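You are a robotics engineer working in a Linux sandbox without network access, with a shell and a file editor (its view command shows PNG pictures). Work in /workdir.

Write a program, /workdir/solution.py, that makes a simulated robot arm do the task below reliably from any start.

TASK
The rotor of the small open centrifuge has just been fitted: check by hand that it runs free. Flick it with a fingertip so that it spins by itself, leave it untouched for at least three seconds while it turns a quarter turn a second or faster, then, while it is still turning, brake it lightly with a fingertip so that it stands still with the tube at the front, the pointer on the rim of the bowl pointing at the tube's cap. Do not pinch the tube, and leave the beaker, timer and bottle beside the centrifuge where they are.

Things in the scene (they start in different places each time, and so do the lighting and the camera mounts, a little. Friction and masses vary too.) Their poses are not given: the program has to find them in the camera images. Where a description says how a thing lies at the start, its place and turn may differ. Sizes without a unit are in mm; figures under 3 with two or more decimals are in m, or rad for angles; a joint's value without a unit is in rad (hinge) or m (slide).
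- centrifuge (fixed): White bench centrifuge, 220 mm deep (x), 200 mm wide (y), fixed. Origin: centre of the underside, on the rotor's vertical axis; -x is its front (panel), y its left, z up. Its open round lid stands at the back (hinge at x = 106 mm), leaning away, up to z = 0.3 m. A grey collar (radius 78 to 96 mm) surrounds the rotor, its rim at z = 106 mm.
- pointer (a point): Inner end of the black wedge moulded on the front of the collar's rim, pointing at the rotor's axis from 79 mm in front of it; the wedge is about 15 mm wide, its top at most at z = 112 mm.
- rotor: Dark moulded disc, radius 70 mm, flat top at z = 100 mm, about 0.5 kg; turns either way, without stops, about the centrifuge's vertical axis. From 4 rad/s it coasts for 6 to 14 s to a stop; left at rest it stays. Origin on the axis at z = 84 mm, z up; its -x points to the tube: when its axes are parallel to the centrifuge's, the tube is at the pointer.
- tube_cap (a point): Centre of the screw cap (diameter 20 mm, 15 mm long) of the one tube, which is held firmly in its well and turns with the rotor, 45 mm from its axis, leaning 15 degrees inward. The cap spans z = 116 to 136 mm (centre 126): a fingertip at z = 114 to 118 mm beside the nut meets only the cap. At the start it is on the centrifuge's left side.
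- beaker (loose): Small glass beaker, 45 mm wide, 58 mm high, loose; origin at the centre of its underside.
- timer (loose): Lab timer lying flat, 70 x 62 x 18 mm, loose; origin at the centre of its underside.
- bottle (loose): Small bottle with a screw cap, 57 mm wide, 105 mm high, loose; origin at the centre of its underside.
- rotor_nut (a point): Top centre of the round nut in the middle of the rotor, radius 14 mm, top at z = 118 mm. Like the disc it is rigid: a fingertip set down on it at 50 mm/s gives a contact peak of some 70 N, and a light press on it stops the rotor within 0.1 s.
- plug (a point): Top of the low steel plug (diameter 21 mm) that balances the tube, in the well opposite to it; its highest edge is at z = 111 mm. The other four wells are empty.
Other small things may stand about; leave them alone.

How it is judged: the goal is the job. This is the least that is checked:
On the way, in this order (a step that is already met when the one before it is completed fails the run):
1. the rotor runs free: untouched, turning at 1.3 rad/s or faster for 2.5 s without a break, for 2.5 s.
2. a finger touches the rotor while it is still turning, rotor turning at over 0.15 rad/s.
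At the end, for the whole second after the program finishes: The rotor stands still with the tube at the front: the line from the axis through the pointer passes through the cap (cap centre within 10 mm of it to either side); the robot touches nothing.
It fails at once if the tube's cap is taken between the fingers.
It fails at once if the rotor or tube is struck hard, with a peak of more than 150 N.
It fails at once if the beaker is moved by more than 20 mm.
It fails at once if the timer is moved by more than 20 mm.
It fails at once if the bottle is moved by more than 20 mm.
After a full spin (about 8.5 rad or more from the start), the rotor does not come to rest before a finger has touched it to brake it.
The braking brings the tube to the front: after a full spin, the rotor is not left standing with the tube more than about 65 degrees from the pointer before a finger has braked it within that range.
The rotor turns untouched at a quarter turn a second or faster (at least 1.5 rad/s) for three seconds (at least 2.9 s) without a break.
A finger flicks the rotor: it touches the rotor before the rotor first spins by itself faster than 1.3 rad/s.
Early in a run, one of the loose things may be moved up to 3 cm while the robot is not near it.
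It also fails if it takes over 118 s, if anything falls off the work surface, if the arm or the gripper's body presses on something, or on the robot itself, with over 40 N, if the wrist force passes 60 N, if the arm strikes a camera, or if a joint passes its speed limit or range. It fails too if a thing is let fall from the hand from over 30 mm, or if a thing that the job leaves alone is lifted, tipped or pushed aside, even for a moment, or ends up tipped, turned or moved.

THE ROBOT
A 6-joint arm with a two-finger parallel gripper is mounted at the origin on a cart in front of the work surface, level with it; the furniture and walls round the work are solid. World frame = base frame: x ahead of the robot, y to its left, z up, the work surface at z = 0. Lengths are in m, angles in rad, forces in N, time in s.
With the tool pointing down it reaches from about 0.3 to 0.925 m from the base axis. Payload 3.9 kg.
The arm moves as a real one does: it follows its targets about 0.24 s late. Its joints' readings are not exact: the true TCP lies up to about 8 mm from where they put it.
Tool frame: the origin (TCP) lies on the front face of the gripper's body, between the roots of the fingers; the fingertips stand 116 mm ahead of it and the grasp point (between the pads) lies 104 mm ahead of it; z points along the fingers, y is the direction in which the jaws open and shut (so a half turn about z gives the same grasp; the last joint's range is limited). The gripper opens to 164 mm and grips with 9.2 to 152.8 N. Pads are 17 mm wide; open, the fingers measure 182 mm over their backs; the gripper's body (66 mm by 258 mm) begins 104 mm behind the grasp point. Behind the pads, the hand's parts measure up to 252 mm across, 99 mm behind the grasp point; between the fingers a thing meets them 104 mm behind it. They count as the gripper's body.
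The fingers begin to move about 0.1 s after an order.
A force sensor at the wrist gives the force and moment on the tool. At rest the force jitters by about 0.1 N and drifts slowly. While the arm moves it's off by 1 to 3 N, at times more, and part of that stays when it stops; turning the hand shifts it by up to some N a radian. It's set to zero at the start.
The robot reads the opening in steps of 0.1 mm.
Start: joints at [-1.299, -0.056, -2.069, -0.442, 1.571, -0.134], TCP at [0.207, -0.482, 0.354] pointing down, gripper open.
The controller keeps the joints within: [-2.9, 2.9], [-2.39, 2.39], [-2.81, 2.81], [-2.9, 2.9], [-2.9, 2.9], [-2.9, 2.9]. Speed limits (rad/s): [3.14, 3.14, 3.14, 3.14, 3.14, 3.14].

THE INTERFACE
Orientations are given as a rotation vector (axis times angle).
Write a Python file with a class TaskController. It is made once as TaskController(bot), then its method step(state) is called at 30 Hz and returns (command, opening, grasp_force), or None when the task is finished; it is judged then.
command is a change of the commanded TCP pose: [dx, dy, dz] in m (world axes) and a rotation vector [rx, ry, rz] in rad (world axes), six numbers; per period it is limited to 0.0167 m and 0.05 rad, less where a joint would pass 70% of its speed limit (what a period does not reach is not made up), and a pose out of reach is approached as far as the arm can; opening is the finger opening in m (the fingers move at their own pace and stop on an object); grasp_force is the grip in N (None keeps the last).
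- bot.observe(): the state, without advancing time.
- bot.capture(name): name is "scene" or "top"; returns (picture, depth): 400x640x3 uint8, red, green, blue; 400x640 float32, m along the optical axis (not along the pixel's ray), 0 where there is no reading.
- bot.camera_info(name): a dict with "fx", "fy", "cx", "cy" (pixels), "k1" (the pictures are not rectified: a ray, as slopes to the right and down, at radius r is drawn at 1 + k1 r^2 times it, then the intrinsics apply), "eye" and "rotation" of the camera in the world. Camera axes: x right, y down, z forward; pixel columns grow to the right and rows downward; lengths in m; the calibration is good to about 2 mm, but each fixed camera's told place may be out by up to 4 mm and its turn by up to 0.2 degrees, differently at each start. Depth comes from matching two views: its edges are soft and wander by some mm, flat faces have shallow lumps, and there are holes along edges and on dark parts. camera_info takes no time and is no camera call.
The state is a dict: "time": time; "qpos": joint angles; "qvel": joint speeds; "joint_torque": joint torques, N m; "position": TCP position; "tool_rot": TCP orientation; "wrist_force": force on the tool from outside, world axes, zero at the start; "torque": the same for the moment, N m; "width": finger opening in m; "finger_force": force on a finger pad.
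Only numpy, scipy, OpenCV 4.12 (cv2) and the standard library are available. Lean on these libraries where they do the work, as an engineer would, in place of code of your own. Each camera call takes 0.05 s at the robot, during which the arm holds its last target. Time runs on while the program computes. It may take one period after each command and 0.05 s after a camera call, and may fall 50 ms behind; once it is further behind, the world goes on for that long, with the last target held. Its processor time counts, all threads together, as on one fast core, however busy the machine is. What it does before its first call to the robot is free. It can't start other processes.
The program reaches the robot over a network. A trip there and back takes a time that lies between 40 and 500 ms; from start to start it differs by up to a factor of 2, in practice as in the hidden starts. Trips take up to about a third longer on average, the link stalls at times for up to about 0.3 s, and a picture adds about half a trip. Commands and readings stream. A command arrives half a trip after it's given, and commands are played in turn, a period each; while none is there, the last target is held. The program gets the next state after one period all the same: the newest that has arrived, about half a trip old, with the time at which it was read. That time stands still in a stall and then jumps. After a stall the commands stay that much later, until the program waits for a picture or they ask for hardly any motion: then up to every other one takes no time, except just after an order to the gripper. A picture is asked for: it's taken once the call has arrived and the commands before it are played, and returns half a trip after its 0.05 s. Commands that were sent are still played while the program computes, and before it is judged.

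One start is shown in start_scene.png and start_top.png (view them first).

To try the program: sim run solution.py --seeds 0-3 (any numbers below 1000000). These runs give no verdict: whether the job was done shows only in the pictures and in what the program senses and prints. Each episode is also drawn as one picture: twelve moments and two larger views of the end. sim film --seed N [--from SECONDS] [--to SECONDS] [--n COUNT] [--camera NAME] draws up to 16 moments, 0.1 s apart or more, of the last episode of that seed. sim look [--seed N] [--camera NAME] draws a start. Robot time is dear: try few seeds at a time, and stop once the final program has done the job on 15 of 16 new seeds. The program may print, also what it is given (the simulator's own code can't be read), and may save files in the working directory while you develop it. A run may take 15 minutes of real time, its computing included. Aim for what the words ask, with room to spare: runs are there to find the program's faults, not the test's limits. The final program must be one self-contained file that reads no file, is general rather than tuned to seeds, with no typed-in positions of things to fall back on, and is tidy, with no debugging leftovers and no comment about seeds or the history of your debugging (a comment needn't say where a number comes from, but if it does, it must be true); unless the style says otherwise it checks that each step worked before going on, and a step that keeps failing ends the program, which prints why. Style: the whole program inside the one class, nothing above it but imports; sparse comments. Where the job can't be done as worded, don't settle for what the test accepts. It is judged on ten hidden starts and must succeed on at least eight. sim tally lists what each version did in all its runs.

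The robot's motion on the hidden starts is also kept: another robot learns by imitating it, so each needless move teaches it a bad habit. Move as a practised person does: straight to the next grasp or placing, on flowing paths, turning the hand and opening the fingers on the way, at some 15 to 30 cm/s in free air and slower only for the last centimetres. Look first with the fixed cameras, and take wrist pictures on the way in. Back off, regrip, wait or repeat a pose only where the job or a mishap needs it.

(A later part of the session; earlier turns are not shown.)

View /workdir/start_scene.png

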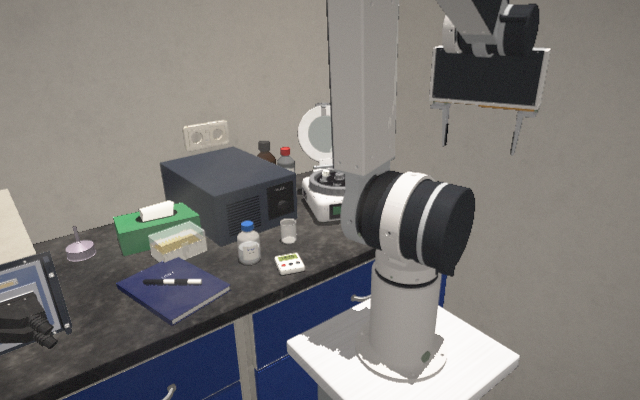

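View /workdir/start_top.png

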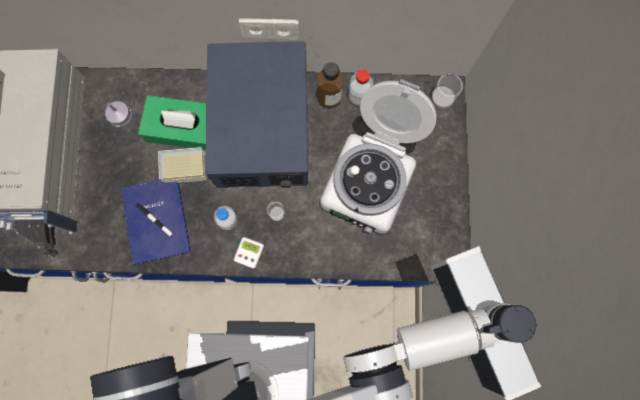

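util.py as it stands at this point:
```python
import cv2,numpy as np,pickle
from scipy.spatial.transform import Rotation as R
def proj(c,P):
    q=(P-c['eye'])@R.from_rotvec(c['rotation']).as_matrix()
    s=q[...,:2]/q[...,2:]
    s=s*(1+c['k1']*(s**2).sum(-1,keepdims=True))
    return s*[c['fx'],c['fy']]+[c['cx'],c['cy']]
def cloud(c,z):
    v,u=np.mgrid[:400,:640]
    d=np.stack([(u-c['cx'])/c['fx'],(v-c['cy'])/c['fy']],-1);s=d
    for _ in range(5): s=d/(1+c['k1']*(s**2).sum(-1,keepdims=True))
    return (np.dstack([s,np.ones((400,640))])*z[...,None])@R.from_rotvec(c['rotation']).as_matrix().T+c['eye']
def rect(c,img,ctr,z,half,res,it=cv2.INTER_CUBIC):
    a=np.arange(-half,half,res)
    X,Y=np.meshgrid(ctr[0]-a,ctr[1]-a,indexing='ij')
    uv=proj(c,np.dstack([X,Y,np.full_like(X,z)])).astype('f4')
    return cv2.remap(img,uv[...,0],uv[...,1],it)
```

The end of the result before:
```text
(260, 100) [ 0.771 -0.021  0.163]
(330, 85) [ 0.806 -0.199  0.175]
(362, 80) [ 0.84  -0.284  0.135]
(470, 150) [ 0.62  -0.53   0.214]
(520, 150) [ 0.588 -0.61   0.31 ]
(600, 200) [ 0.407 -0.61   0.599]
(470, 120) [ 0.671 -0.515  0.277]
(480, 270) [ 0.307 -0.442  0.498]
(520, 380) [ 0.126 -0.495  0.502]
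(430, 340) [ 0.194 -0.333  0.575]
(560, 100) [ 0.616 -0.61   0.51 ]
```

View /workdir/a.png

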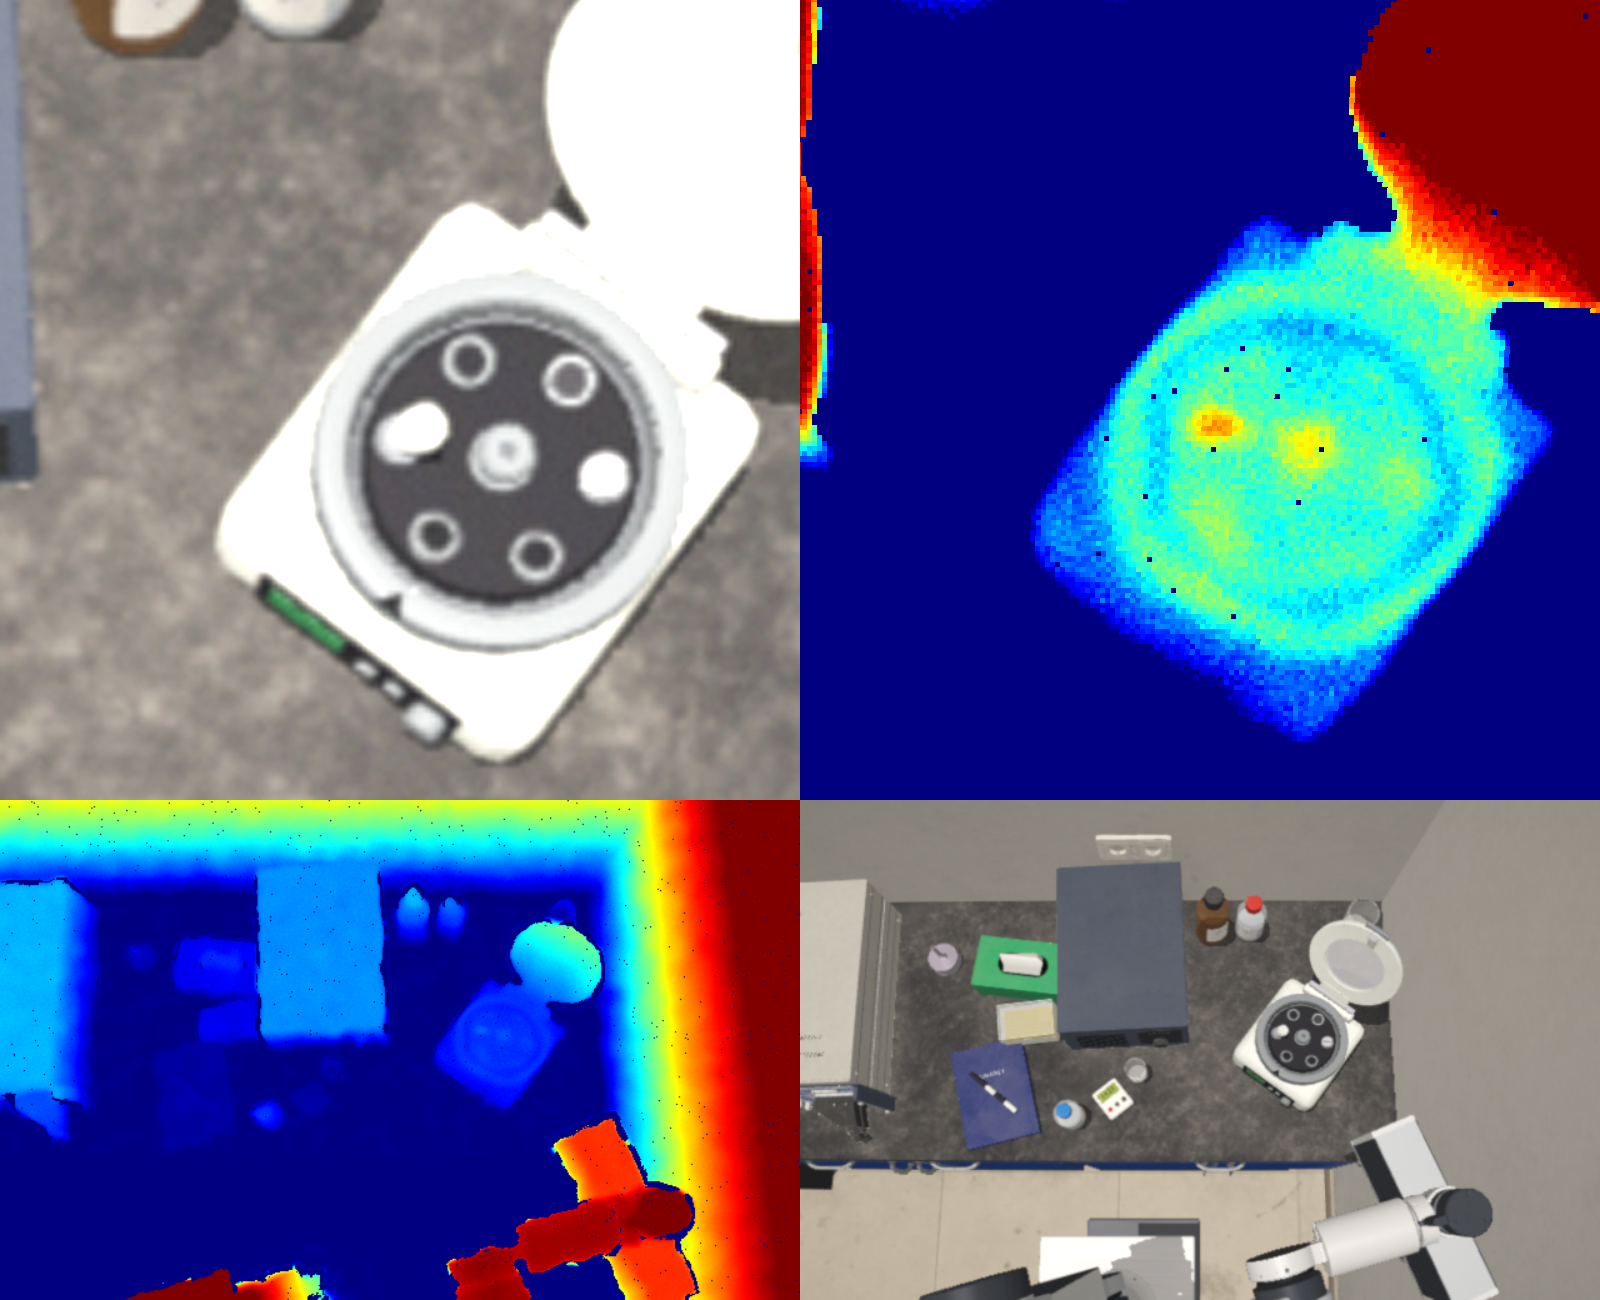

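```bash
cd /workdir; cat > solution.py <<'E'
import cv2
import numpy as np
from scipy import ndimage, optimize
from scipy.interpolate import BPoly
from scipy.spatial.transform import Rotation


class TaskController:
    """Flicks the rotor clockwise by its tube cap with one finger of the open hand,
    times the coasting with the top camera and catches the cap at the pointer."""

    DT = 1 / 30
    FINGER_OUT, FINGER_DOWN = 0.0865, 0.116
    OPENING = 0.164
    CAP_ORBIT, CAP_RADIUS, WELL_ORBIT = 0.045, 0.010, 0.052
    Z_WORK, Z_CLEAR = 0.121, 0.155
    FLICK_RATE = 5.0

    class Failure(Exception):
        pass

    def __init__(self, bot):
        self.bot = bot
        self.cam = bot.camera_info("top")
        self.cam_rot = Rotation.from_rotvec(self.cam["rotation"]).as_matrix()
        self.rays = self.pixel_rays()
        self.state = bot.observe()
        jaw = -Rotation.from_rotvec(self.state["tool_rot"]).as_matrix()[:, 1]
        self.heading = np.arctan2(jaw[1], jaw[0])
        self.tcp = np.array(self.state["position"])
        self.offset = np.zeros(3)
        self.script = self.run()

    def step(self, state):
        self.state = state
        try:
            return next(self.script), self.OPENING, None
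        except StopIteration:
            return None
        except self.Failure as why:
            print("Stopped:", why)
            return None

    # ---- geometry

    @staticmethod
    def wrap(angle):
        return (angle + np.pi) % (2 * np.pi) - np.pi

    @staticmethod
    def polar(radius, angle, z=0.0):
        return np.stack(np.broadcast_arrays(radius * np.cos(angle), radius * np.sin(angle), z), -1)

    def at(self, radius, angle, z):
        """World point from polar coordinates about the rotor's axis; angle 0 is the pointer."""
        return self.axis + self.polar(radius, angle + self.front, z)

    # ---- vision

    def pixel_rays(self):
        c = self.cam
        v, u = np.mgrid[:400, :640]
        matrix = np.array([[c["fx"], 0, c["cx"]], [0, c["fy"], c["cy"]], [0, 0, 1]])
        pixels = np.stack([u, v], -1).reshape(-1, 1, 2).astype(float)
        slopes = cv2.undistortPoints(pixels, matrix, np.array([c["k1"], 0, 0, 0]))
        return np.dstack([slopes.reshape(400, 640, 2), np.ones((400, 640))]) @ self.cam_rot.T

    def look(self):
        picture, depth = self.bot.capture("top")
        self.state = self.bot.observe()
        self.grey = cv2.cvtColor(picture, cv2.COLOR_RGB2GRAY).astype(np.float32)
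        height = self.cam["eye"][2] + self.rays[..., 2] * depth
        self.height = np.where(depth > 0, height, np.nan)

    def sample(self, image, points):
        c = self.cam
        local = (points - c["eye"]) @ self.cam_rot
        slope = local[..., :2] / local[..., 2:]
        slope = slope * (1 + c["k1"] * (slope ** 2).sum(-1, keepdims=True))
        pixels = [slope[..., 1] * c["fy"] + c["cy"], slope[..., 0] * c["fx"] + c["cx"]]
        return ndimage.map_coordinates(image, pixels, order=1, mode="nearest")

    def well_contrast(self, axis, angle):
        """How much the rims of the four empty wells stand out for a cap at this world angle."""
        wells = axis + self.polar(self.WELL_ORBIT, angle + np.radians([60, 120, 240, 300]), 0.101)
        rings = self.polar(np.array([[0.0115], [0.006], [0.016]]), np.linspace(0, 2 * np.pi, 24, False))
        rim, inside, outside = self.sample(self.grey, wells[:, None, None] + rings).mean((0, 2))
        return 1 - (inside + outside) / (2 * rim + 1)

    def rough_cap_angle(self, axis):
        angles = np.radians(np.arange(0, 360, 3))
        patch = self.polar(0.004, np.arange(6) * np.pi / 3)
        tops = (axis + self.polar(self.CAP_ORBIT - 0.002, angles, 0.133))[:, None] + patch
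        rise = np.nan_to_num(self.sample(self.height, tops) - 0.1).mean(1)
        shade = self.sample(self.grey, tops).mean(1)
        score = np.where(rise < 0.06, rise * shade / shade.max(), 0)
        best = ndimage.uniform_filter1d(score, 5, mode="wrap").argmax()
        return angles[best], score[best]

    def find_centrifuge(self):
        cell = 0.003
        x, y = np.mgrid[0.3:0.93:cell, -0.7:0.7:cell]
        plane = np.dstack([x, y, np.full_like(x, 0.103)])
        level = (np.abs(self.sample(self.height, plane) - 0.103) < 0.015).astype(np.float32)
        shade = np.log(self.sample(self.grey, plane) + 10)
        r = np.hypot(*np.mgrid[-33:34, -33:34]) * cell

        def mean(image, inner, outer):
            ring = ((r >= inner) & (r < outer)).astype(np.float32)
            return cv2.filter2D(image, -1, ring / ring.sum())

        score = mean(level, 0, 0.09) ** 2 * (mean(shade, 0.08, 0.094) - mean(shade, 0.02, 0.069))
        axis = plane.reshape(-1, 3)[score.argmax()] * [1, 1, 0]
        start = np.r_[axis[:2], self.rough_cap_angle(axis)[0]]
        fit = optimize.minimize(
            lambda p: -self.well_contrast(np.r_[p[:2], 0], p[2]), start, method="Nelder-Mead",
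            options={"initial_simplex": start + np.vstack([[0, 0, 0], np.diag([0.002, 0.002, 0.05])]),
                     "xatol": 2e-4, "fatol": 1e-3})
        self.axis = np.r_[fit.x[:2], 0]

        angles = np.radians(np.arange(0, 360, 0.5))
        rim = self.axis + self.polar(np.linspace(0.084, 0.092, 5)[:, None], angles, 0.109)
        shade = self.sample(self.grey, rim).mean(0)
        dip = 1 - shade / ndimage.median_filter(shade, 61, mode="wrap")
        dip = ndimage.gaussian_filter1d(dip, 4, mode="wrap")
        self.front = angles[dip.argmax()]
        print('found', self.axis, np.degrees([self.front, start[2], fit.x[2]]), score.max(), fit.fun, dip.max(), axis)
        return score.max() > 0.2 and -fit.fun > 0.15 and dip.max() > 0.15

    def cap_angle(self):
        """The cap's angle from the pointer in the last picture, or None if it is not seen."""
        rough, strength = self.rough_cap_angle(self.axis)
        fit = optimize.minimize_scalar(lambda a: -self.well_contrast(self.axis, a), method="bounded",
                                       bounds=(rough - 0.2, rough + 0.2), options={"xatol": 2e-3})
        self.q = (strength, -fit.fun, fit.x - rough)
        if strength < 0.012:
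            return None
        return self.wrap((fit.x if -fit.fun > 0.1 else rough) - self.front)

    # ---- motion

    def tip(self):
        return self.tcp + self.polar(self.FINGER_OUT, self.heading, -self.FINGER_DOWN) + self.offset

    def send(self, tip, heading):
        tcp = tip - self.offset - self.polar(self.FINGER_OUT, heading, -self.FINGER_DOWN)
        command = np.r_[tcp - self.tcp, 0, 0, heading - self.heading]
        self.tcp, self.heading = tcp, heading
        return command

    def hold(self, seconds):
        for _ in range(round(seconds / self.DT)):
            yield np.zeros(6)

    @staticmethod
    def curve(*controls):
        return BPoly(np.array(controls)[:, None], [0, 1])(np.linspace(0, 1, 80))

    def timed(self, pieces, accel=0.7):
        """Samples (points, speed limit) pieces at the control rate, from rest to rest."""
        points = np.vstack([p[min(i, 1):] for i, (p, _) in enumerate(pieces)])
        limit = np.hstack([np.broadcast_to(v, len(p))[min(i, 1):] for i, (p, v) in enumerate(pieces)])
        limit[[0, -1]] = 0
        s = np.r_[0, np.cumsum(np.linalg.norm(np.diff(points, axis=0), axis=1))]
        speed = np.sqrt((limit ** 2 + 2 * accel * np.abs(s[:, None] - s)).min(1))
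        t = np.r_[0, np.cumsum(2 * np.diff(s) / (speed[1:] + speed[:-1]))]
        ticks = np.arange(1, t[-1] / self.DT + 1) * self.DT
        return np.column_stack([np.interp(ticks, t, p) for p in points.T])

    def follow(self, path, heading=None, turn_time=1.0):
        first = self.heading
        turn = 0 if heading is None else self.wrap(heading - first)
        for i, point in enumerate(path):
            u = min((i + 1) * self.DT / turn_time, 1)
            yield self.send(point, first + turn * u * u * (3 - 2 * u))

    # ---- the job

    def watch_point(self):
        return self.at(0.125, np.radians(65), self.Z_CLEAR)

    def flick(self, cap):
        r = self.CAP_ORBIT
        creep = 0.05
        first = cap + 0.70
        angles = np.linspace(first, first - 1.65, 80)
        arc = self.at(r, angles, self.Z_WORK)
        speed = np.sqrt(np.interp(first - angles, [0.5, 1.5], [creep ** 2, (self.FLICK_RATE * r) ** 2]))
        up = np.array([0, 0, 1.0])
        enter, leave = (self.polar(1, a + self.front - np.pi / 2) for a in angles[[0, -1]])
        tip, watch = self.tip(), self.watch_point()
        approach = self.curve(tip, arc[0] - 0.06 * enter + 0.09 * up, arc[0] - 0.02 * enter + 0.04 * up,
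                              arc[0] - 0.015 * enter, arc[0])
        away = self.curve(arc[-1], arc[-1] + 0.03 * leave, arc[-1] + 0.05 * leave + 0.06 * up, watch + 0.01 * up, watch)
        slow = np.clip(2.5 * np.linalg.norm(approach - arc[0], axis=1), creep, 0.3)
        path = self.timed([(approach, slow), (arc, speed), (away, 0.25)])
        yield from self.follow(path, self.front + np.pi, 1.4)

    def run(self):
        self.look()
        if not self.find_centrifuge():
            raise self.Failure("centrifuge not found")
        cap = self.cap_angle()
        yield from self.flick(cap)
        seen = []
        for k in range(30):
            t0 = self.state['time']
            self.look()
            a = self.cap_angle()
            print(k, round(t0, 3), round(self.state['time'], 3), a, np.round(self.q, 3))
            if a is not None and seen and abs(self.wrap(a - seen[-1])) < 0.01:
                break
            if a is not None:
                seen.append(a)
            yield np.zeros(6)
E
cat > hook.py <<'E'

import pickle, glob, os
_Base = TaskController
class _Bot:
    def __init__(s,b): s.b=b; s.pics=[]; s.n=0
    def observe(s): return s.b.observe()
    def camera_info(s,n): return s.b.camera_info(n)
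    def capture(s,n):
        t0=s.b.observe()['time']; r=s.b.capture(n); st=s.b.observe()
        s.pics.append(dict(t0=t0,t1=st['time'],n=s.n,img=r[0],depth=r[1],st=st)); return r
class TaskController(_Base):
    def __init__(s,bot):
        s.log=[]; super().__init__(_Bot(bot))
    def step(s,st):
        try: r=super().step(st)
        except Exception:
            import traceback; traceback.print_exc(); r=None
        s.bot.n+=1
        s.log.append(dict(st=st,tcp=s.tcp.copy(),h=s.heading))
        if r is None:
            os.makedirs('logs',exist_ok=True)
            f='logs/%d_%d.pkl'%(s.cam['eye'][0]*1e6,len(glob.glob('logs/%d_*'%(s.cam['eye'][0]*1e6))))
            pickle.dump(dict(log=s.log,pics=s.bot.pics,cam=s.cam,axis=s.axis,front=s.front,offset=s.offset,x=getattr(s,'dbg',None)),open(f,'wb')); print(f)
        return r
E
cat > off.py <<'E'
from util import *
import importlib,solution
class Bot:
    def __init__(s,cam,pic): s.cam=cam; s.pic=pic
    def camera_info(s,n): return s.cam
    def observe(s): return dict(time=0,position=np.array([0.20715516,-0.4821004,0.35372321]),tool_rot=np.array([-2.62289322,1.72781248,1.3e-3]))
    def capture(s,n): return s.pic
def mk(cam,pic):
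    c=solution.TaskController(Bot(cam,pic)); c.look(); return c
def load(f):
    d=pickle.load(open(f,'rb')); p=d['pics'][0]
    c=mk(d['cam'],(p['img'],p['depth'])); c.axis=d['axis']; c.front=d['front']; return d,c
def setpic(c,p): c.bot.pic=(p['img'],p['depth']); c.look()
E
python3 -c "
from off import *
import time
d=pickle.load(open('cap0.pkl','rb'))
for k in ['top','top0','top1','top2']:
    c=mk(d['topi'],d[k]);t=time.time();print(c.find_centrifuge(),time.time()-t);t=time.time();print(c.cap_angle(),c.q,time.time()-t)
cm=np.array(list(c.flick(c.cap_angle())));print(len(cm)/30,np.abs(cm).max(0));print((np.linalg.norm(cm[:,:3],axis=1)*30).round(2))
"
```

```text
found [ 0.55154054 -0.38142421  0.        ] [143.          84.          79.13103267] 0.6970778 -0.45589834451675415 0.22966525 [ 0.555 -0.382  0.   ]
True 0.1887204647064209
-1.1146813107075726 (np.float64(0.027064292105500865), np.float32(0.45589912), np.float64(-0.03257717447108832)) 0.00214385986328125
found [ 0.55154553 -0.38143121  0.        ] [143.          81.          79.14724477] 0.68377465 -0.45725685358047485 0.22753759 [ 0.552 -0.382  0.   ]
True 0.14520883560180664
-1.1146572192763786 (np.float64(0.027494657080576895), np.float32(0.45725328), np.float64(-0.032553083039893904)) 0.0035228729248046875
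found [ 0.55158412 -0.38143037  0.        ] [143.          81.          79.13708024] 0.69082713 -0.4568570852279663 0.2254727 [ 0.552 -0.382  0.   ]
True 0.11962056159973145
-1.1141808623557115 (np.float64(0.027546177073170017), np.float32(0.45685124), np.float64(0.020283151440602998)) 0.0020182132720947266
found [ 0.55154289 -0.3814307   0.        ] [143.          81.          79.14129419] 0.7019456 -0.455355167388916 0.22850029 [ 0.552 -0.382  0.   ]
True 0.1285855770111084
-1.11473384535332 (np.float64(0.023539340083012117), np.float32(0.45535254), np.float64(-0.03262970911683527)) 0.002181529998779297
3.7666666666666666 [0.00915323 0.00719202 0.00538634 0.         0.         0.03752784]
[0.06 0.06 0.06 0.07 0.07 0.14 0.16 0.19 0.21 0.24 0.27 0.29 0.32 0.33
 0.33 0.34 0.34 0.35 0.35 0.35 0.36 0.36 0.36 0.36 0.35 0.33 0.31 0.29
 0.27 0.25 0.24 0.22 0.2  0.18 0.17 0.15 0.14 0.13 0.11 0.1  0.09 0.07
 0.07 0.06 0.06 0.05 0.05 0.05 0.05 0.05 0.05 0.05 0.05 0.05 0.05 0.05
 0.05 0.05 0.05 0.05 0.05 0.05 0.05 0.05 0.05 0.05 0.05 0.05 0.05 0.05
 0.05 0.05 0.06 0.08 0.1  0.12 0.13 0.15 0.17 0.19 0.2  0.22 0.23 0.24
 0.25 0.25 0.25 0.25 0.25 0.25 0.25 0.25 0.25 0.25 0.25 0.25 0.25 0.25
 0.25 0.25 0.25 0.25 0.23 0.2  0.18 0.16 0.13 0.11 0.09 0.06 0.04 0.01
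 0.  ]
```

```bash
cd /workdir; cat solution.py hook.py > dev.py; sim run dev.py --seeds 0-1
```

```text
seed 0: ran (18.29 s, 0.49 s of it while the program computed)
  peaks (forces smoothed over 0.04 s; joint_speed as a share of its limit): {'wrist_N': 3.11, 'joint_speed': 0.55}
  printed:
    found [ 0.55155313 -0.38144462  0.        ] [143.          81.          79.16095321] 0.6857356 -0.4567461609840393 0.22713998 [ 0.552 -0.382  0.   ]
    0 4.692 5.367 0.13772807926058395 [0.027 0.46  0.068]
    1 5.4 6.1 -2.4826131674498777 [ 0.022  0.454 -0.039]
    2 6.133 6.733 1.1409991218455886 [0.03  0.453 0.024]
    3 6.767 7.492 -1.2889011277559912 [ 0.029  0.439 -0.05 ]
    4 7.492 8.242 2.862486146898168 [0.023 0.458 0.07 ]
    5 8.275 8.992 0.779723897655717 [0.026 0.451 0.029]
    6 9.025 9.783 -1.0191225160926844 [0.031 0.459 0.011]
    7 9.817 10.45 -2.6699292771651146 [ 0.018  0.458 -0.017]
    8 10.483 11.258 2.2697810814730524 [0.03  0.443 0.106]
    9 11.292 11.908 1.153448516319422 [0.031 0.449 0.036]
    10 11.933 12.575 0.2994374692692334 [0.019 0.458 0.073]
    11 12.608 13.283 -0.47663839975757494 [ 0.025  0.456 -0.023]
    12 13.283 14.067 -1.0859032113341636 [ 0.026  0.441 -0.056]
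    13 14.1 14.7 -1.4259903533494547 [ 0.028  0.442 -0.082]
    14 14.733 15.442 -1.6382259952051628 [ 0.026  0.442 -0.137]
    15 15.475 16.15 -1.685974197421224 [ 0.02   0.452 -0.08 ]
    16 16.183 16.8 -1.6861350447827694 [ 0.027  0.452 -0.133]
    logs/222721_0.pkl
seed 1: ran (18.33 s, 0.54 s of it while the program computed)
  peaks (forces smoothed over 0.04 s; joint_speed as a share of its limit): {'wrist_N': 1.83, 'joint_speed': 0.36}
  printed:
    found [ 0.45577886 -0.28397135  0.        ] [172.5         60.          59.75647915] 0.5310015 -0.4681624174118042 0.28724623 [ 0.459 -0.283  0.   ]
    0 4.642 5.383 None [0.006 0.469 0.024]
    1 5.417 6.025 -2.4707986887179167 [ 0.014  0.464 -0.036]
    2 6.058 6.608 1.8459317822985106 [0.016 0.46  0.04 ]
    3 6.65 7.333 None [0.006 0.466 0.093]
    4 7.367 7.908 -1.7255938417577021 [0.016 0.467 0.081]
    5 7.942 8.525 -3.0835832809682984 [ 0.024  0.474 -0.021]
    6 8.558 9.158 1.8547223432219955 [0.018 0.463 0.048]
    7 9.192 9.808 0.8236571049658212 [0.016 0.466 0.064]
    8 9.842 10.442 None [0.012 0.467 0.039]
    9 10.475 11.075 -0.9301725035156387 [ 0.018  0.463 -0.014]
    10 11.108 11.833 -1.6040146546236684 [ 0.02   0.46  -0.059]
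    11 11.867 12.392 -2.0227986728718106 [ 0.02   0.46  -0.007]
    12 12.425 13.042 -2.2934877577066013 [ 0.021  0.467 -0.016]
    13 13.075 13.658 None [ 0.012  0.463 -0.037]
    14 13.692 14.342 -2.435168374253644 [ 0.015  0.467 -0.   ]
    15 14.342 14.933 None [ 0.012  0.467 -0.   ]
    16 14.975 15.608 None [0.009 0.468 0.052]
    17 15.642 16.242 None [ 0.005  0.467 -0.052]
    18 16.275 16.867 -2.4349048192562632 [ 0.016  0.468 -0.   ]
    logs/224971_0.pkl
seed 0 drawn, picture: /workdir/pics/film_3_0.png
seed 1 drawn, picture: /workdir/pics/film_3_1.png
2 run
```

```bash
cd /workdir; sim film --seed 0 --from 2.4 --to 4.4 --n 12 --camera top; python3 -c "import matplotlib; print(matplotlib.__version__)"; cat > an.py <<'E'
from off import *
import sys
np.set_printoptions(suppress=True,linewidth=200)
rows=[]
for f in sys.argv[1:]:
    d,c=load(f)
    L=d['log'];n=d['pics'][1]['n']
    t=np.array([l['st']['time'] for l in L]);p=np.array([l['st']['position'] for l in L]);cm=np.array([l['tcp'] for l in L]);F=np.array([l['st']['wrist_force'] for l in L])
    for i in range(0,n,2): print(i,t[i].round(3),(cm[i]*1000).round(1),(p[i]*1000).round(1),F[i].round(1))
    p=d['pics'][5];print(p['st'],cm[-1])
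    setpic(c,p)
    a=cv2.resize(p['img'][80:400,280:600,::-1],None,fx=2.5,fy=2.5,interpolation=cv2.INTER_CUBIC)
    h=cv2.applyColorMap(np.clip(np.nan_to_num(c.height)/.5*255,0,255).astype('u1'),cv2.COLORMAP_JET)
    rows.append(np.hstack([a,cv2.resize(h[80:400,280:600],None,fx=2.5,fy=2.5)]))
cv2.imwrite('a.png',np.vstack(rows))
E
python3 an.py logs/222721_0.pkl logs/224971_0.pkl
```

View /workdir/a.png

```text
picture: /workdir/pics/part_0_0.png
0 0.008 [ 208.9 -481.2  353.5] [ 207.2 -482.1  353.7] [-0.1  0.   0.1]
2 0.95 [ 212.2 -478.7  352.9] [ 207.2 -482.1  353.7] [-0.  -0.1  0. ]
4 1.017 [ 215.  -475.1  352.4] [ 207.2 -482.1  353.8] [-0.1 -0.1 -0.1]
6 1.108 [ 222.4 -468.7  351.1] [ 207.2 -482.1  353.8] [ 0.  -0.  -0.1]
8 1.175 [ 232.5 -460.3  349.2] [ 207.2 -482.1  353.8] [ 0.  -0.1 -0.1]
10 1.275 [ 245.6 -450.   346.7] [ 207.2 -482.1  353.8] [ 0.  -0.1 -0. ]
12 1.342 [ 261.4 -437.9  343.3] [ 207.2 -482.1  353.8] [ 0.1 -0.  -0.1]
14 1.367 [ 278.8 -424.7  339.3] [ 207.2 -482.1  353.8] [-0.1  0.1  0. ]
16 1.433 [ 296.3 -411.2  334.7] [ 207.3 -482.   353.8] [-0.4 -0.6 -0.1]
18 1.5 [ 314.2 -397.4  329.4] [ 208.4 -481.5  353.9] [-0.2  0.1  0.1]
20 1.617 [ 332.3 -383.5  323.4] [ 212.4 -478.2  353.4] [-0.5  0.6  0.6]
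22 1.683 [ 350.6 -369.8  316.5] [ 215.8 -475.1  352.8] [-1.2 -0.7 -0.3]
24 1.742 [ 368.6 -356.4  308.7] [ 219.9 -471.7  352.1] [-0.9 -0.5  0.3]
26 1.808 [ 384.5 -344.4  300.8] [ 226.8 -466.1  350.9] [-2.  -0.2 -0.8]
28 1.867 [ 398.  -333.9  293.2] [ 235.  -459.8  349.3] [-0.4 -1.4  0.5]
30 1.883 [ 409.5 -324.9  286. ] [ 237.8 -457.7  348.8] [-0.6 -1.2 -0.2]
32 1.95 [ 419.1 -317.3  279.3] [ 250.1 -448.5  346.2] [ 1.3 -1.  -0.6]
34 2.017 [ 427.  -311.1  273.2] [ 264.4 -437.9  343. ] [-0.3 -1.   0.5]
36 2.058 [ 433.5 -306.2  267.7] [ 274.  -430.7  340.9] [-0.  -0.2  0.5]
38 2.125 [ 438.5 -302.5  262.9] [ 290.2 -418.6  337.1] [-1.6  0.1  1.3]
40 2.192 [ 442.3 -300.   258.6] [ 307.3 -405.9  332.3] [-1.2  0.   0. ]
42 2.358 [ 444.8 -298.7  255. ] [ 350.5 -373.6  316.8] [ 0.   0.4 -0.3]
44 2.408 [ 446.8 -297.6  251.8] [ 362.7 -364.4  311.5] [ 2.6  0.1 -0.3]
46 2.475 [ 448.6 -296.7  249. ] [ 377.6 -352.7  304.3] [ 0.2  1.1 -0. ]
48 2.542 [ 450.3 -295.8  246.3] [ 391.  -342.1  297.2] [-1.3 -0.3  0.4]
50 2.617 [ 452.  -294.8  243.7] [ 404.1 -331.6  289.5] [ 1.2 -0.4 -0.6]
52 2.683 [ 453.9 -293.8  241.1] [ 414.  -323.6  283. ] [ 1.2  0.4 -1.4]
54 2.725 [ 456.1 -292.6  238.9] [ 419.3 -319.2  279.2] [ 2.6  1.3 -2.2]
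56 2.775 [ 458.6 -291.2  237.3] [ 425.  -314.7  274.9] [ 2.8  0.9 -2.3]
58 2.842 [ 461.5 -289.6  237. ] [ 431.3 -309.7  269.6] [ 1.2 -0.3  0. ]
60 2.892 [ 464.5 -288.1  237. ] [ 435.1 -306.8  266. ] [ 1.3 -1.4  0.5]
62 2.95 [ 467.6 -286.9  237. ] [ 438.8 -304.   262.2] [ 1.9 -0.1  0.4]
64 3.017 [ 470.8 -285.9  237. ] [ 442.2 -301.6  258.3] [ 0.3 -2.1  1. ]
66 3.125 [ 474.1 -285.2  237. ] [ 446.5 -298.8  252.6] [ 0.9 -0.4 -0.4]
68 3.192 [ 477.3 -284.7  237. ] [ 448.7 -297.4  249.4] [ 0.6 -1.2  0.3]
70 3.233 [ 480.7 -284.4  237. ] [ 450.1 -296.6  247.5] [ 1.2 -1.2 -0.3]
72 3.275 [ 484.4 -284.4  237. ] [ 451.4 -295.8  245.7] [ 1.  -0.8  0.4]
74 3.342 [ 490.3 -285.1  237. ] [ 453.6 -294.5  243.2] [ 0.9 -1.5 -0.5]
76 3.483 [ 498.4 -287.3  237. ] [ 458.1 -291.   238.8] [ 0.4  0.2 -0.9]
78 3.55 [ 507.8 -292.2  237. ] [ 461.  -289.7  238.1] [ 0.9 -1.2 -0.9]
80 3.575 [ 517.4 -301.   237. ] [ 462.1 -289.3  237.9] [ 0.9 -1.1 -0.3]
82 3.608 [ 524.9 -314.   237.4] [ 463.7 -288.7  237.8] [ 0.6 -0.3 -1.4]
84 3.675 [ 528.1 -327.9  244.9] [ 466.8 -287.7  237.7] [-0.1 -1.  -0.2]
86 3.742 [ 522.4 -339.2  255.4] [ 470.1 -286.9  237.8] [ 0.3 -1.  -0.4]
88 3.808 [ 511.  -347.8  263.8] [ 473.5 -286.3  237.8] [ 0.7 -1.  -0.3]
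90 3.875 [ 497.  -354.7  269.7] [ 476.8 -285.8  237.7] [ 0.5 -0.4  0.2]
92 3.992 [ 481.9 -360.5  273.8] [ 484.3 -285.8  237.6] [-0.2  0.7  0.5]
94 4.058 [ 466.3 -365.6  276.6] [ 490.2 -287.   237.7] [ 1.  -0.8  1. ]
96 4.15 [ 450.4 -370.2  278.3] [ 497.9 -289.4  237.7] [ 0.8 -0.9 -0.3]
98 4.217 [ 434.3 -374.4  279.1] [ 503.6 -292.3  237.6] [ 0.5 -0.4  0.6]
100 4.292 [ 418.1 -378.3  279. ] [ 510.9 -298.3  237.8] [ 0.8  1.  -0.6]
102 4.358 [ 402.8 -381.8  278.1] [ 516.4 -306.1  239. ] [ 1.   0.6 -3.9]
104 4.425 [ 390.4 -384.4  276.7] [ 519.6 -315.7  243.2] [ 1.7 -0.6 -1.3]
106 4.425 [ 381.2 -386.3  275.1] [ 519.6 -315.7  243.2] [ 1.7 -0.6 -1.3]
108 4.475 [ 375.1 -387.5  273.3] [ 519.5 -323.3  247.5] [ 4.   0.1 -1.4]
110 4.542 [ 372.3 -388.   271.5] [ 515.4 -332.8  253.3] [ 3.9  0.4 -1.3]
112 4.658 [ 372.1 -388.1  271. ] [ 500.1 -348.   264.5] [ 3.  -2.5  0.3]
{'time': 8.2417, 'qpos': array([-0.93760108,  0.10018122, -2.18628772, -0.71567391,  1.57082381,  1.27896346]), 'qvel': array([-0.00002952, -0.0023302 , -0.00119879, -0.00111401, -0.0011001 ,  0.00085687]), 'joint_torque': array([ -2.77541844, -36.21473088,  23.09012415,  -8.79190011,   0.36143772,  -0.2394739 ]), 'position': array([ 0.37218614, -0.38835576,  0.27147795]), 'tool_rot': array([-1.40176467,  2.81149225,  0.00000532]), 'wrist_force': array([ 0.97724861, -0.5719941 , -0.02663855]), 'torque': array([-0.02238137, -0.01089614,  0.00006824]), 'finger_force': 0.0, 'width': 0.163968} [ 0.37210271 -0.38807157  0.271     ]
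0 0.267 [ 208.1 -480.2  353.5] [ 207.2 -482.1  353.7] [-0.  0. -0.]
2 1.017 [ 209.8 -476.   353. ] [ 207.2 -482.1  353.8] [0.  0.1 0. ]
4 1.075 [ 211.2 -471.2  352.5] [ 207.2 -482.1  353.7] [ 0.   0.1 -0. ]
6 1.075 [ 214.8 -461.9  351.3] [ 207.2 -482.1  353.7] [ 0.   0.1 -0. ]
8 1.125 [ 219.7 -449.3  349.6] [ 207.2 -482.1  353.7] [ 0.   0.  -0.1]
10 1.192 [ 226.3 -433.5  347.3] [ 207.2 -482.1  353.8] [-0.1 -0.  -0.1]
12 1.3 [ 234.4 -414.9  344.2] [ 207.2 -482.1  353.8] [-0.  -0.1  0. ]
14 1.367 [ 243.4 -395.1  340.5] [ 207.1 -482.1  353.8] [ 0.1  0.  -0.1]
16 1.417 [ 252.7 -375.3  336.2] [ 207.3 -481.8  354.1] [ 0.  -0.7  0.3]
18 1.483 [ 262.3 -355.6  331.4] [ 207.9 -480.3  353.9] [ 0.1 -0.2  0.4]
20 1.608 [ 272.2 -336.2  325.9] [ 210.5 -473.5  353.1] [-1.4  0.8 -1. ]
22 1.675 [ 282.5 -317.3  319.4] [ 213.2 -466.8  352.3] [-2.1 -0.5  0.4]
24 1.692 [ 293.2 -299.2  312. ] [ 214.  -464.8  352.1] [-1.1 -1.7 -0.2]
26 1.692 [ 303.  -283.5  304.3] [ 214.  -464.8  352.1] [-1.1 -1.7 -0.2]
28 1.758 [ 311.5 -270.6  296.7] [ 217.8 -455.7  350.9] [-1.7 -1.3  0.1]
30 1.825 [ 318.9 -260.1  289.4] [ 222.7 -444.5  349.4] [ 0.  -0.2  2.4]
32 2.0 [ 325.3 -251.8  282.4] [ 241.  -404.8  342.7] [-0.2  0.6 -1. ]
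34 2.05 [ 330.6 -245.3  276. ] [ 246.7 -392.8  340.2] [-0.9 -0.   0.7]
36 2.117 [ 335.1 -240.4  270.2] [ 254.8 -376.2  336.5] [-1.4  0.8 -0.3]
38 2.208 [ 338.9 -236.8  265. ] [ 267.2 -352.4  330. ] [ 1.1  2.5 -0.7]
40 2.275 [ 342.  -234.5  260.5] [ 276.7 -334.8  324.3] [2.2 1.1 2. ]
42 2.308 [ 344.5 -233.1  256.5] [ 281.6 -326.2  321.1] [1.9 0.5 1.9]
44 2.333 [ 346.6 -232.2  253.1] [ 285.2 -319.9  318.7] [0.1 0.4 1.1]
46 2.4 [ 348.5 -231.5  250.2] [ 294.4 -304.   311.8] [ 0.8 -0.7  2.3]
48 2.55 [ 350.3 -230.9  247.4] [ 312.7 -274.5  296.3] [-0.1  1.6 -1.2]
50 2.617 [ 352.1 -230.3  244.7] [ 319.4 -264.4  289.5] [1.1 1.3 2.2]
52 2.683 [ 354.1 -229.9  242.1] [ 325.2 -256.1  283. ] [ 0.  -0.4  0.9]
54 2.75 [ 356.4 -229.4  239.7] [ 330.3 -249.4  277. ] [-0.2  0.2  1.7]
56 2.775 [ 359.1 -228.9  237.8] [ 332.  -247.3  274.9] [-0.5  0.6  1.3]
58 2.842 [ 362.2 -228.4  237. ] [ 336.  -242.6  269.6] [ 0.5  0.1 -0.2]
60 2.908 [ 365.5 -227.9  237. ] [ 339.4 -239.2  264.8] [-0.5  0.  -0.4]
62 3.008 [ 368.8 -227.7  237. ] [ 343.6 -235.6  258.7] [-1.1  0.3 -0.3]
64 3.075 [ 372.2 -227.7  237. ] [ 346.  -234.1  255. ] [-0.4 -0.3 -0.6]
66 3.133 [ 375.5 -228.   237. ] [ 348.  -233.   252.1] [-1.   0.1  0.4]
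68 3.2 [ 378.8 -228.5  237. ] [ 350.1 -232.1  248.9] [ 0.5 -0.  -1. ]
70 3.275 [ 382.  -229.3  237. ] [ 352.5 -231.2  245.6] [ 0.   0.3 -0.7]
72 3.342 [ 385.3 -230.3  237. ] [ 354.8 -230.5  243.1] [-1.3 -0.2 -0.8]
74 3.392 [ 389.9 -232.3  237. ] [ 356.6 -230.   241.5] [-0.1 -0.7 -0. ]
76 3.433 [ 396.3 -236.1  237. ] [ 357.9 -229.3  240. ] [-0.3  0.   0. ]
78 3.5 [ 403.5 -242.7  237. ] [ 360.5 -228.6  238.5] [-1.1  0.3 -0.8]
80 3.583 [ 410.3 -252.7  237. ] [ 364.5 -228.3  237.9] [-0.7 -0.2 -1.1]
82 3.65 [ 414.6 -266.4  237. ] [ 367.9 -228.2  237.7] [-0.3  0.1 -1.2]
84 3.7 [ 415.4 -281.7  240.9] [ 370.4 -228.3  237.6] [-0.6 -0.3 -0.9]
86 3.742 [ 412.3 -295.1  250.2] [ 372.4 -228.5  237.6] [ 0.3  0.3 -0.1]
88 3.808 [ 405.1 -307.   259.3] [ 375.7 -228.9  237.5] [-0.3 -0.1 -0.1]
90 3.95 [ 395.  -317.9  266.8] [ 383.4 -230.8  237.5] [-2.1  0.2 -2. ]
92 4.008 [ 383.1 -328.2  272.3] [ 387.4 -232.7  237.6] [-1.4  1.3 -1. ]
94 4.067 [ 370.1 -337.9  276.1] [ 392.1 -235.7  237.6] [-0.6  2.   0.1]
96 4.133 [ 356.4 -347.1  278.3] [ 398.1 -240.8  237.7] [-0.9  1.9 -0.2]
98 4.167 [ 342.3 -355.9  279.2] [ 401.1 -244.4  237.9] [-0.2  1.6 -0.3]
100 4.233 [ 329.  -363.8  278.7] [ 406.4 -253.3  238.6] [ 1.1  0.5 -1.6]
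102 4.3 [ 318.2 -369.9  277.3] [ 409.7 -264.1  240.6] [ 2.4  0.7 -1.5]
104 4.367 [ 310.2 -374.2  275.4] [ 410.6 -275.8  244.7] [ 2.5 -0.4  1.8]
106 4.433 [ 305.  -377.   273.4] [ 408.6 -287.8  250. ] [ 1.4 -0.6  0.5]
108 4.533 [ 303.  -378.1  271.4] [ 400.2 -305.4  259. ] [ 2.2 -0.1  0.9]
110 4.6 [ 302.9 -378.1  271. ] [ 391.7 -316.5  264.6] [ 2.2 -1.   1.8]
{'time': 7.9083, 'qpos': array([-1.04110374, -0.02271093, -2.31681559, -0.72329416,  1.57084448,  0.66059295]), 'qvel': array([-0.00009555,  0.00188948,  0.00140743, -0.0038335 , -0.0039568 , -0.00118297]), 'joint_torque': array([ -2.80455043, -29.30266125,  22.94931509,  -8.70131022,   0.29561248,  -0.25061221]), 'position': array([ 0.30293995, -0.37838659,  0.27144403]), 'tool_rot': array([-2.07136223,  2.36193755,  0.00000755]), 'wrist_force': array([-0.32962404, -0.06246543,  0.09416493]), 'torque': array([-0.00352042,  0.01372264, -0.01327793]), 'finger_force': 0.0, 'width': 0.163968} [ 0.30285643 -0.37810476  0.271     ]
Traceback (most recent call last):
  File "<string>", line 1, in <module>
    import matplotlib; print(matplotlib.__version__)
    ^^^^^^^^^^^^^^^^^
ModuleNotFoundError: No module named 'matplotlib'
```

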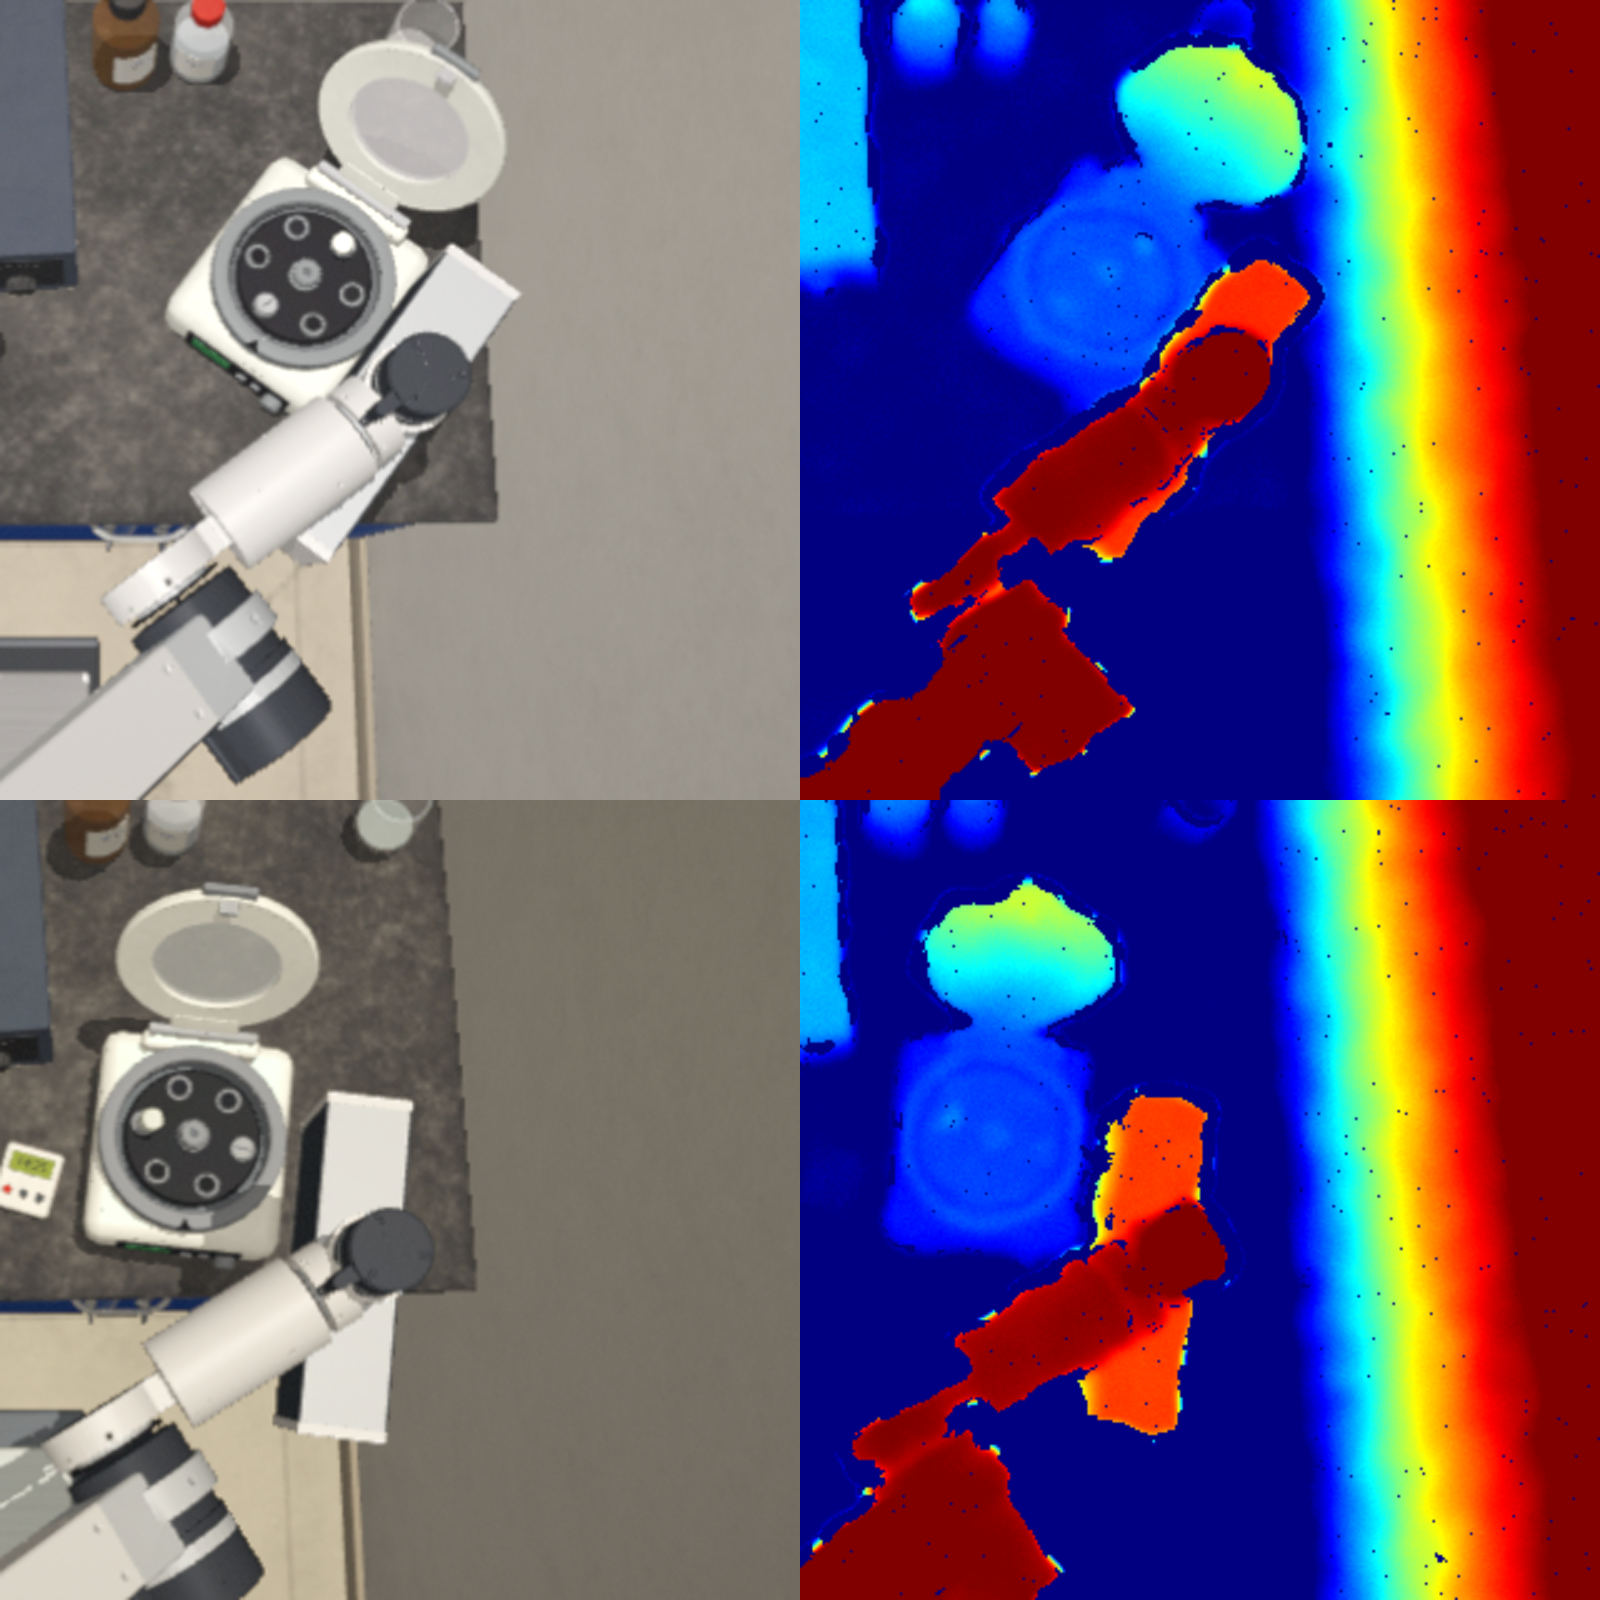

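View /workdir/pics/part_0_0.png

```bash
cd /workdir; cat > an2.py <<'E'
from off import *
from scipy import optimize,signal
import sys
np.set_printoptions(suppress=True,linewidth=200,precision=3)
for f in sys.argv[1:]:
    d,c=load(f)
    L=d['log'];n=d['pics'][1]['n']
    t=np.array([l['st']['time'] for l in L]);p=np.array([l['st']['position'] for l in L]);cm=np.array([l['tcp'] for l in L])
    print('t - i/30',(t[1:n]-np.arange(1,n)/30)[::4], 'first pic',d['pics'][0]['t1'])
    for lo,hi in((18,50),(60,n)):
      def res(x):
        tt=np.arange(0,6,.002)
        u=np.column_stack([np.interp(tt,np.arange(n)/30+x[0],cm[:n,k]) for k in range(3)]);u0=u[0].copy();u=u-u0
        for tau in x[1:3]:
            a=np.exp(-.002/abs(tau));u=signal.lfilter([1-a],[1,-a],u,axis=0)
        e=np.column_stack([np.interp(t[lo:hi],tt,u[:,k]+u0[k]) for k in range(3)])-p[lo:hi]
        return (e-e.mean(0)).ravel()*1000
      r=optimize.least_squares(res,[1.3,.15,.05]);print(r.x,r.fun.std())
    A=[];T0=[];T1=[]
    for q in d['pics'][1:]:
        setpic(c,q)
        an=np.radians(np.arange(0,180,.25));s=[c.well_contrast(c.axis,a) for a in an];a=an[np.argmax(s)]
        patch=c.polar(.005,np.arange(8)*np.pi/4)
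        b=[c.sample(c.grey,c.axis+c.polar(.043,a+k,.133)+patch).mean() for k in(0,np.pi)]
        a=a+np.pi*(b[1]>b[0]);A.append(-(a-c.front));T0.append(q['t0']);T1.append(q['t1']); print(round(max(b)/min(b),1),end=' ')
    A=np.array(A);A=A[0]+np.r_[0,np.cumsum((np.diff(A)+.1)%(2*np.pi)-.1)];T0=np.array(T0);T1=np.array(T1)
    m=np.r_[True,np.diff(A)>.15];A,T0,T1=A[m],T0[m],T1[m]
    print();print(T1-T0)
    for nm,T in(('t0',T0),('t1',T1),('mid',(T0+T1)/2)):
        def mod(x,T):
            th,w,a,b=x;s=T-T1[0];return th+(w+a/b)*(1-np.exp(-b*s))/b-a/b*s
        r=optimize.least_squares(lambda x:(mod(x,T)-A),[0,4,.3,.05]);w=(mod(r.x,T+.001)-mod(r.x,T))*1000
        print(nm,r.x,r.fun/w)
E
python3 an2.py logs/222721_0.pkl logs/224971_0.pkl
```

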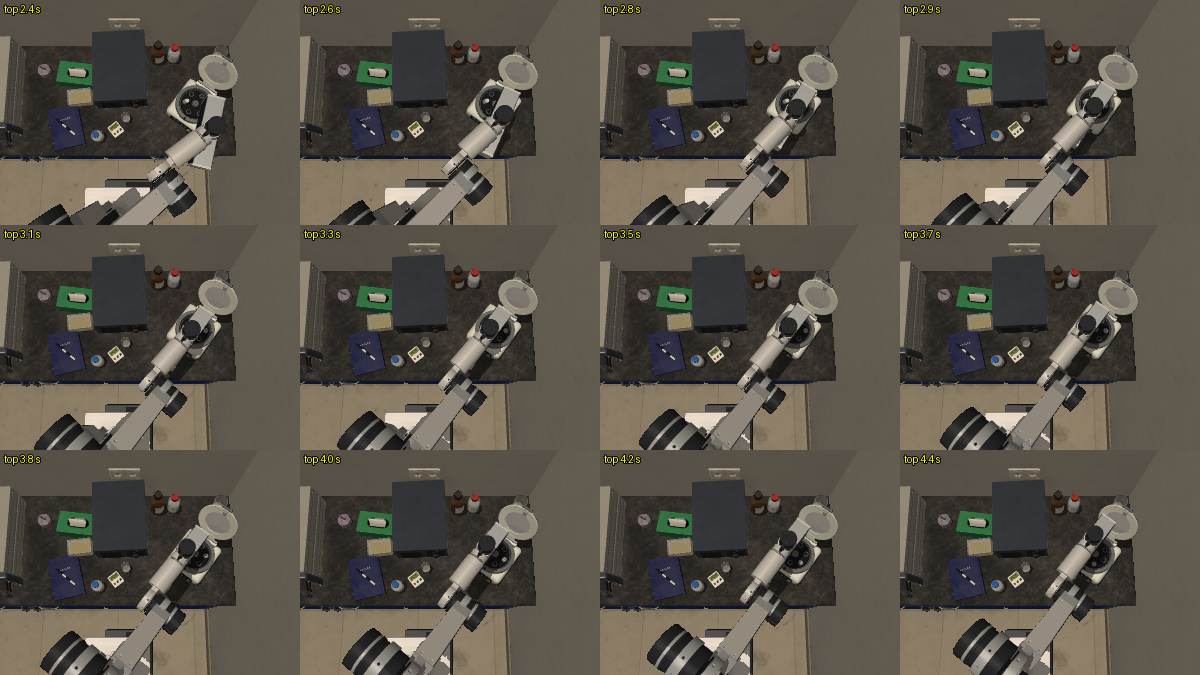

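```text
t - i/30 [0.883 0.908 0.942 0.925 0.9   0.95  0.942 0.9   0.883 0.858 0.958 0.942 0.95  0.95  0.908 0.883 0.883 0.925 0.875 0.95  0.875 0.875 0.875 0.925 0.95  0.958 0.925 0.875] first pic 0.675
[1.418 0.109 0.109] 0.6952627003694091
[1.483 0.104 0.104] 1.067470208726641
1.1 3.2 1.5 1.8 3.3 1.3 1.4 3.3 2.9 1.6 1.1 1.1 1.5 1.8 2.1 2.2 2.2 
[0.675 0.7   0.6   0.725 0.75  0.717 0.758 0.633 0.775 0.617 0.642 0.675 0.783 0.6   0.708]
t0 [2.471 3.843 0.321 0.035] [-0.021  0.03   0.041 -0.049 -0.024  0.     0.009  0.026 -0.04   0.051  0.04  -0.023 -0.124  0.062  0.058]
t1 [-0.177  4.046  0.352  0.016] [-0.009  0.052 -0.05  -0.026  0.018  0.005  0.056 -0.049  0.033 -0.026 -0.002 -0.02  -0.004  0.002  0.069]
mid [1.155 3.953 0.336 0.026] [-0.016  0.041 -0.005 -0.037 -0.003  0.003  0.033 -0.012 -0.004  0.013  0.019 -0.022 -0.065  0.032  0.068]
t - i/30 [0.95  0.908 0.858 0.9   0.883 0.942 0.858 0.825 0.917 0.917 0.942 0.867 0.95  0.95  0.908 0.942 0.933 0.933 0.942 0.9   0.917 0.875 0.875 0.933 0.925 0.9   0.9   0.933] first pic 0.8
[1.318 0.141 0.141] 0.8199624710182611
[1.416 0.112 0.08 ] 0.37238989255729804
1.2 2.1 2.1 1.2 1.7 2.4 2.1 1.4 1.2 1.3 1.6 1.9 2.0 2.1 2.1 2.1 2.1 2.1 2.1 
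[0.742 0.608 0.55  0.683 0.542 0.583 0.6   0.617 0.6   0.6   0.725 0.525 0.617]
t0 [2.418 3.289 0.416 0.008] [-0.01   0.018  0.034 -0.072  0.028  0.014 -0.029  0.022 -0.009  0.027 -0.053  0.077 -0.065]
t1 [-0.03   3.977  0.25   0.11 ] [ 0.019 -0.024 -0.028  0.028 -0.001  0.028 -0.01   0.039 -0.039 -0.031 -0.004 -0.044  0.09 ]
mid [1.277 3.588 0.333 0.059] [ 0.004 -0.004  0.002 -0.022  0.013  0.021 -0.019  0.031 -0.023 -0.001 -0.029  0.012  0.027]
```

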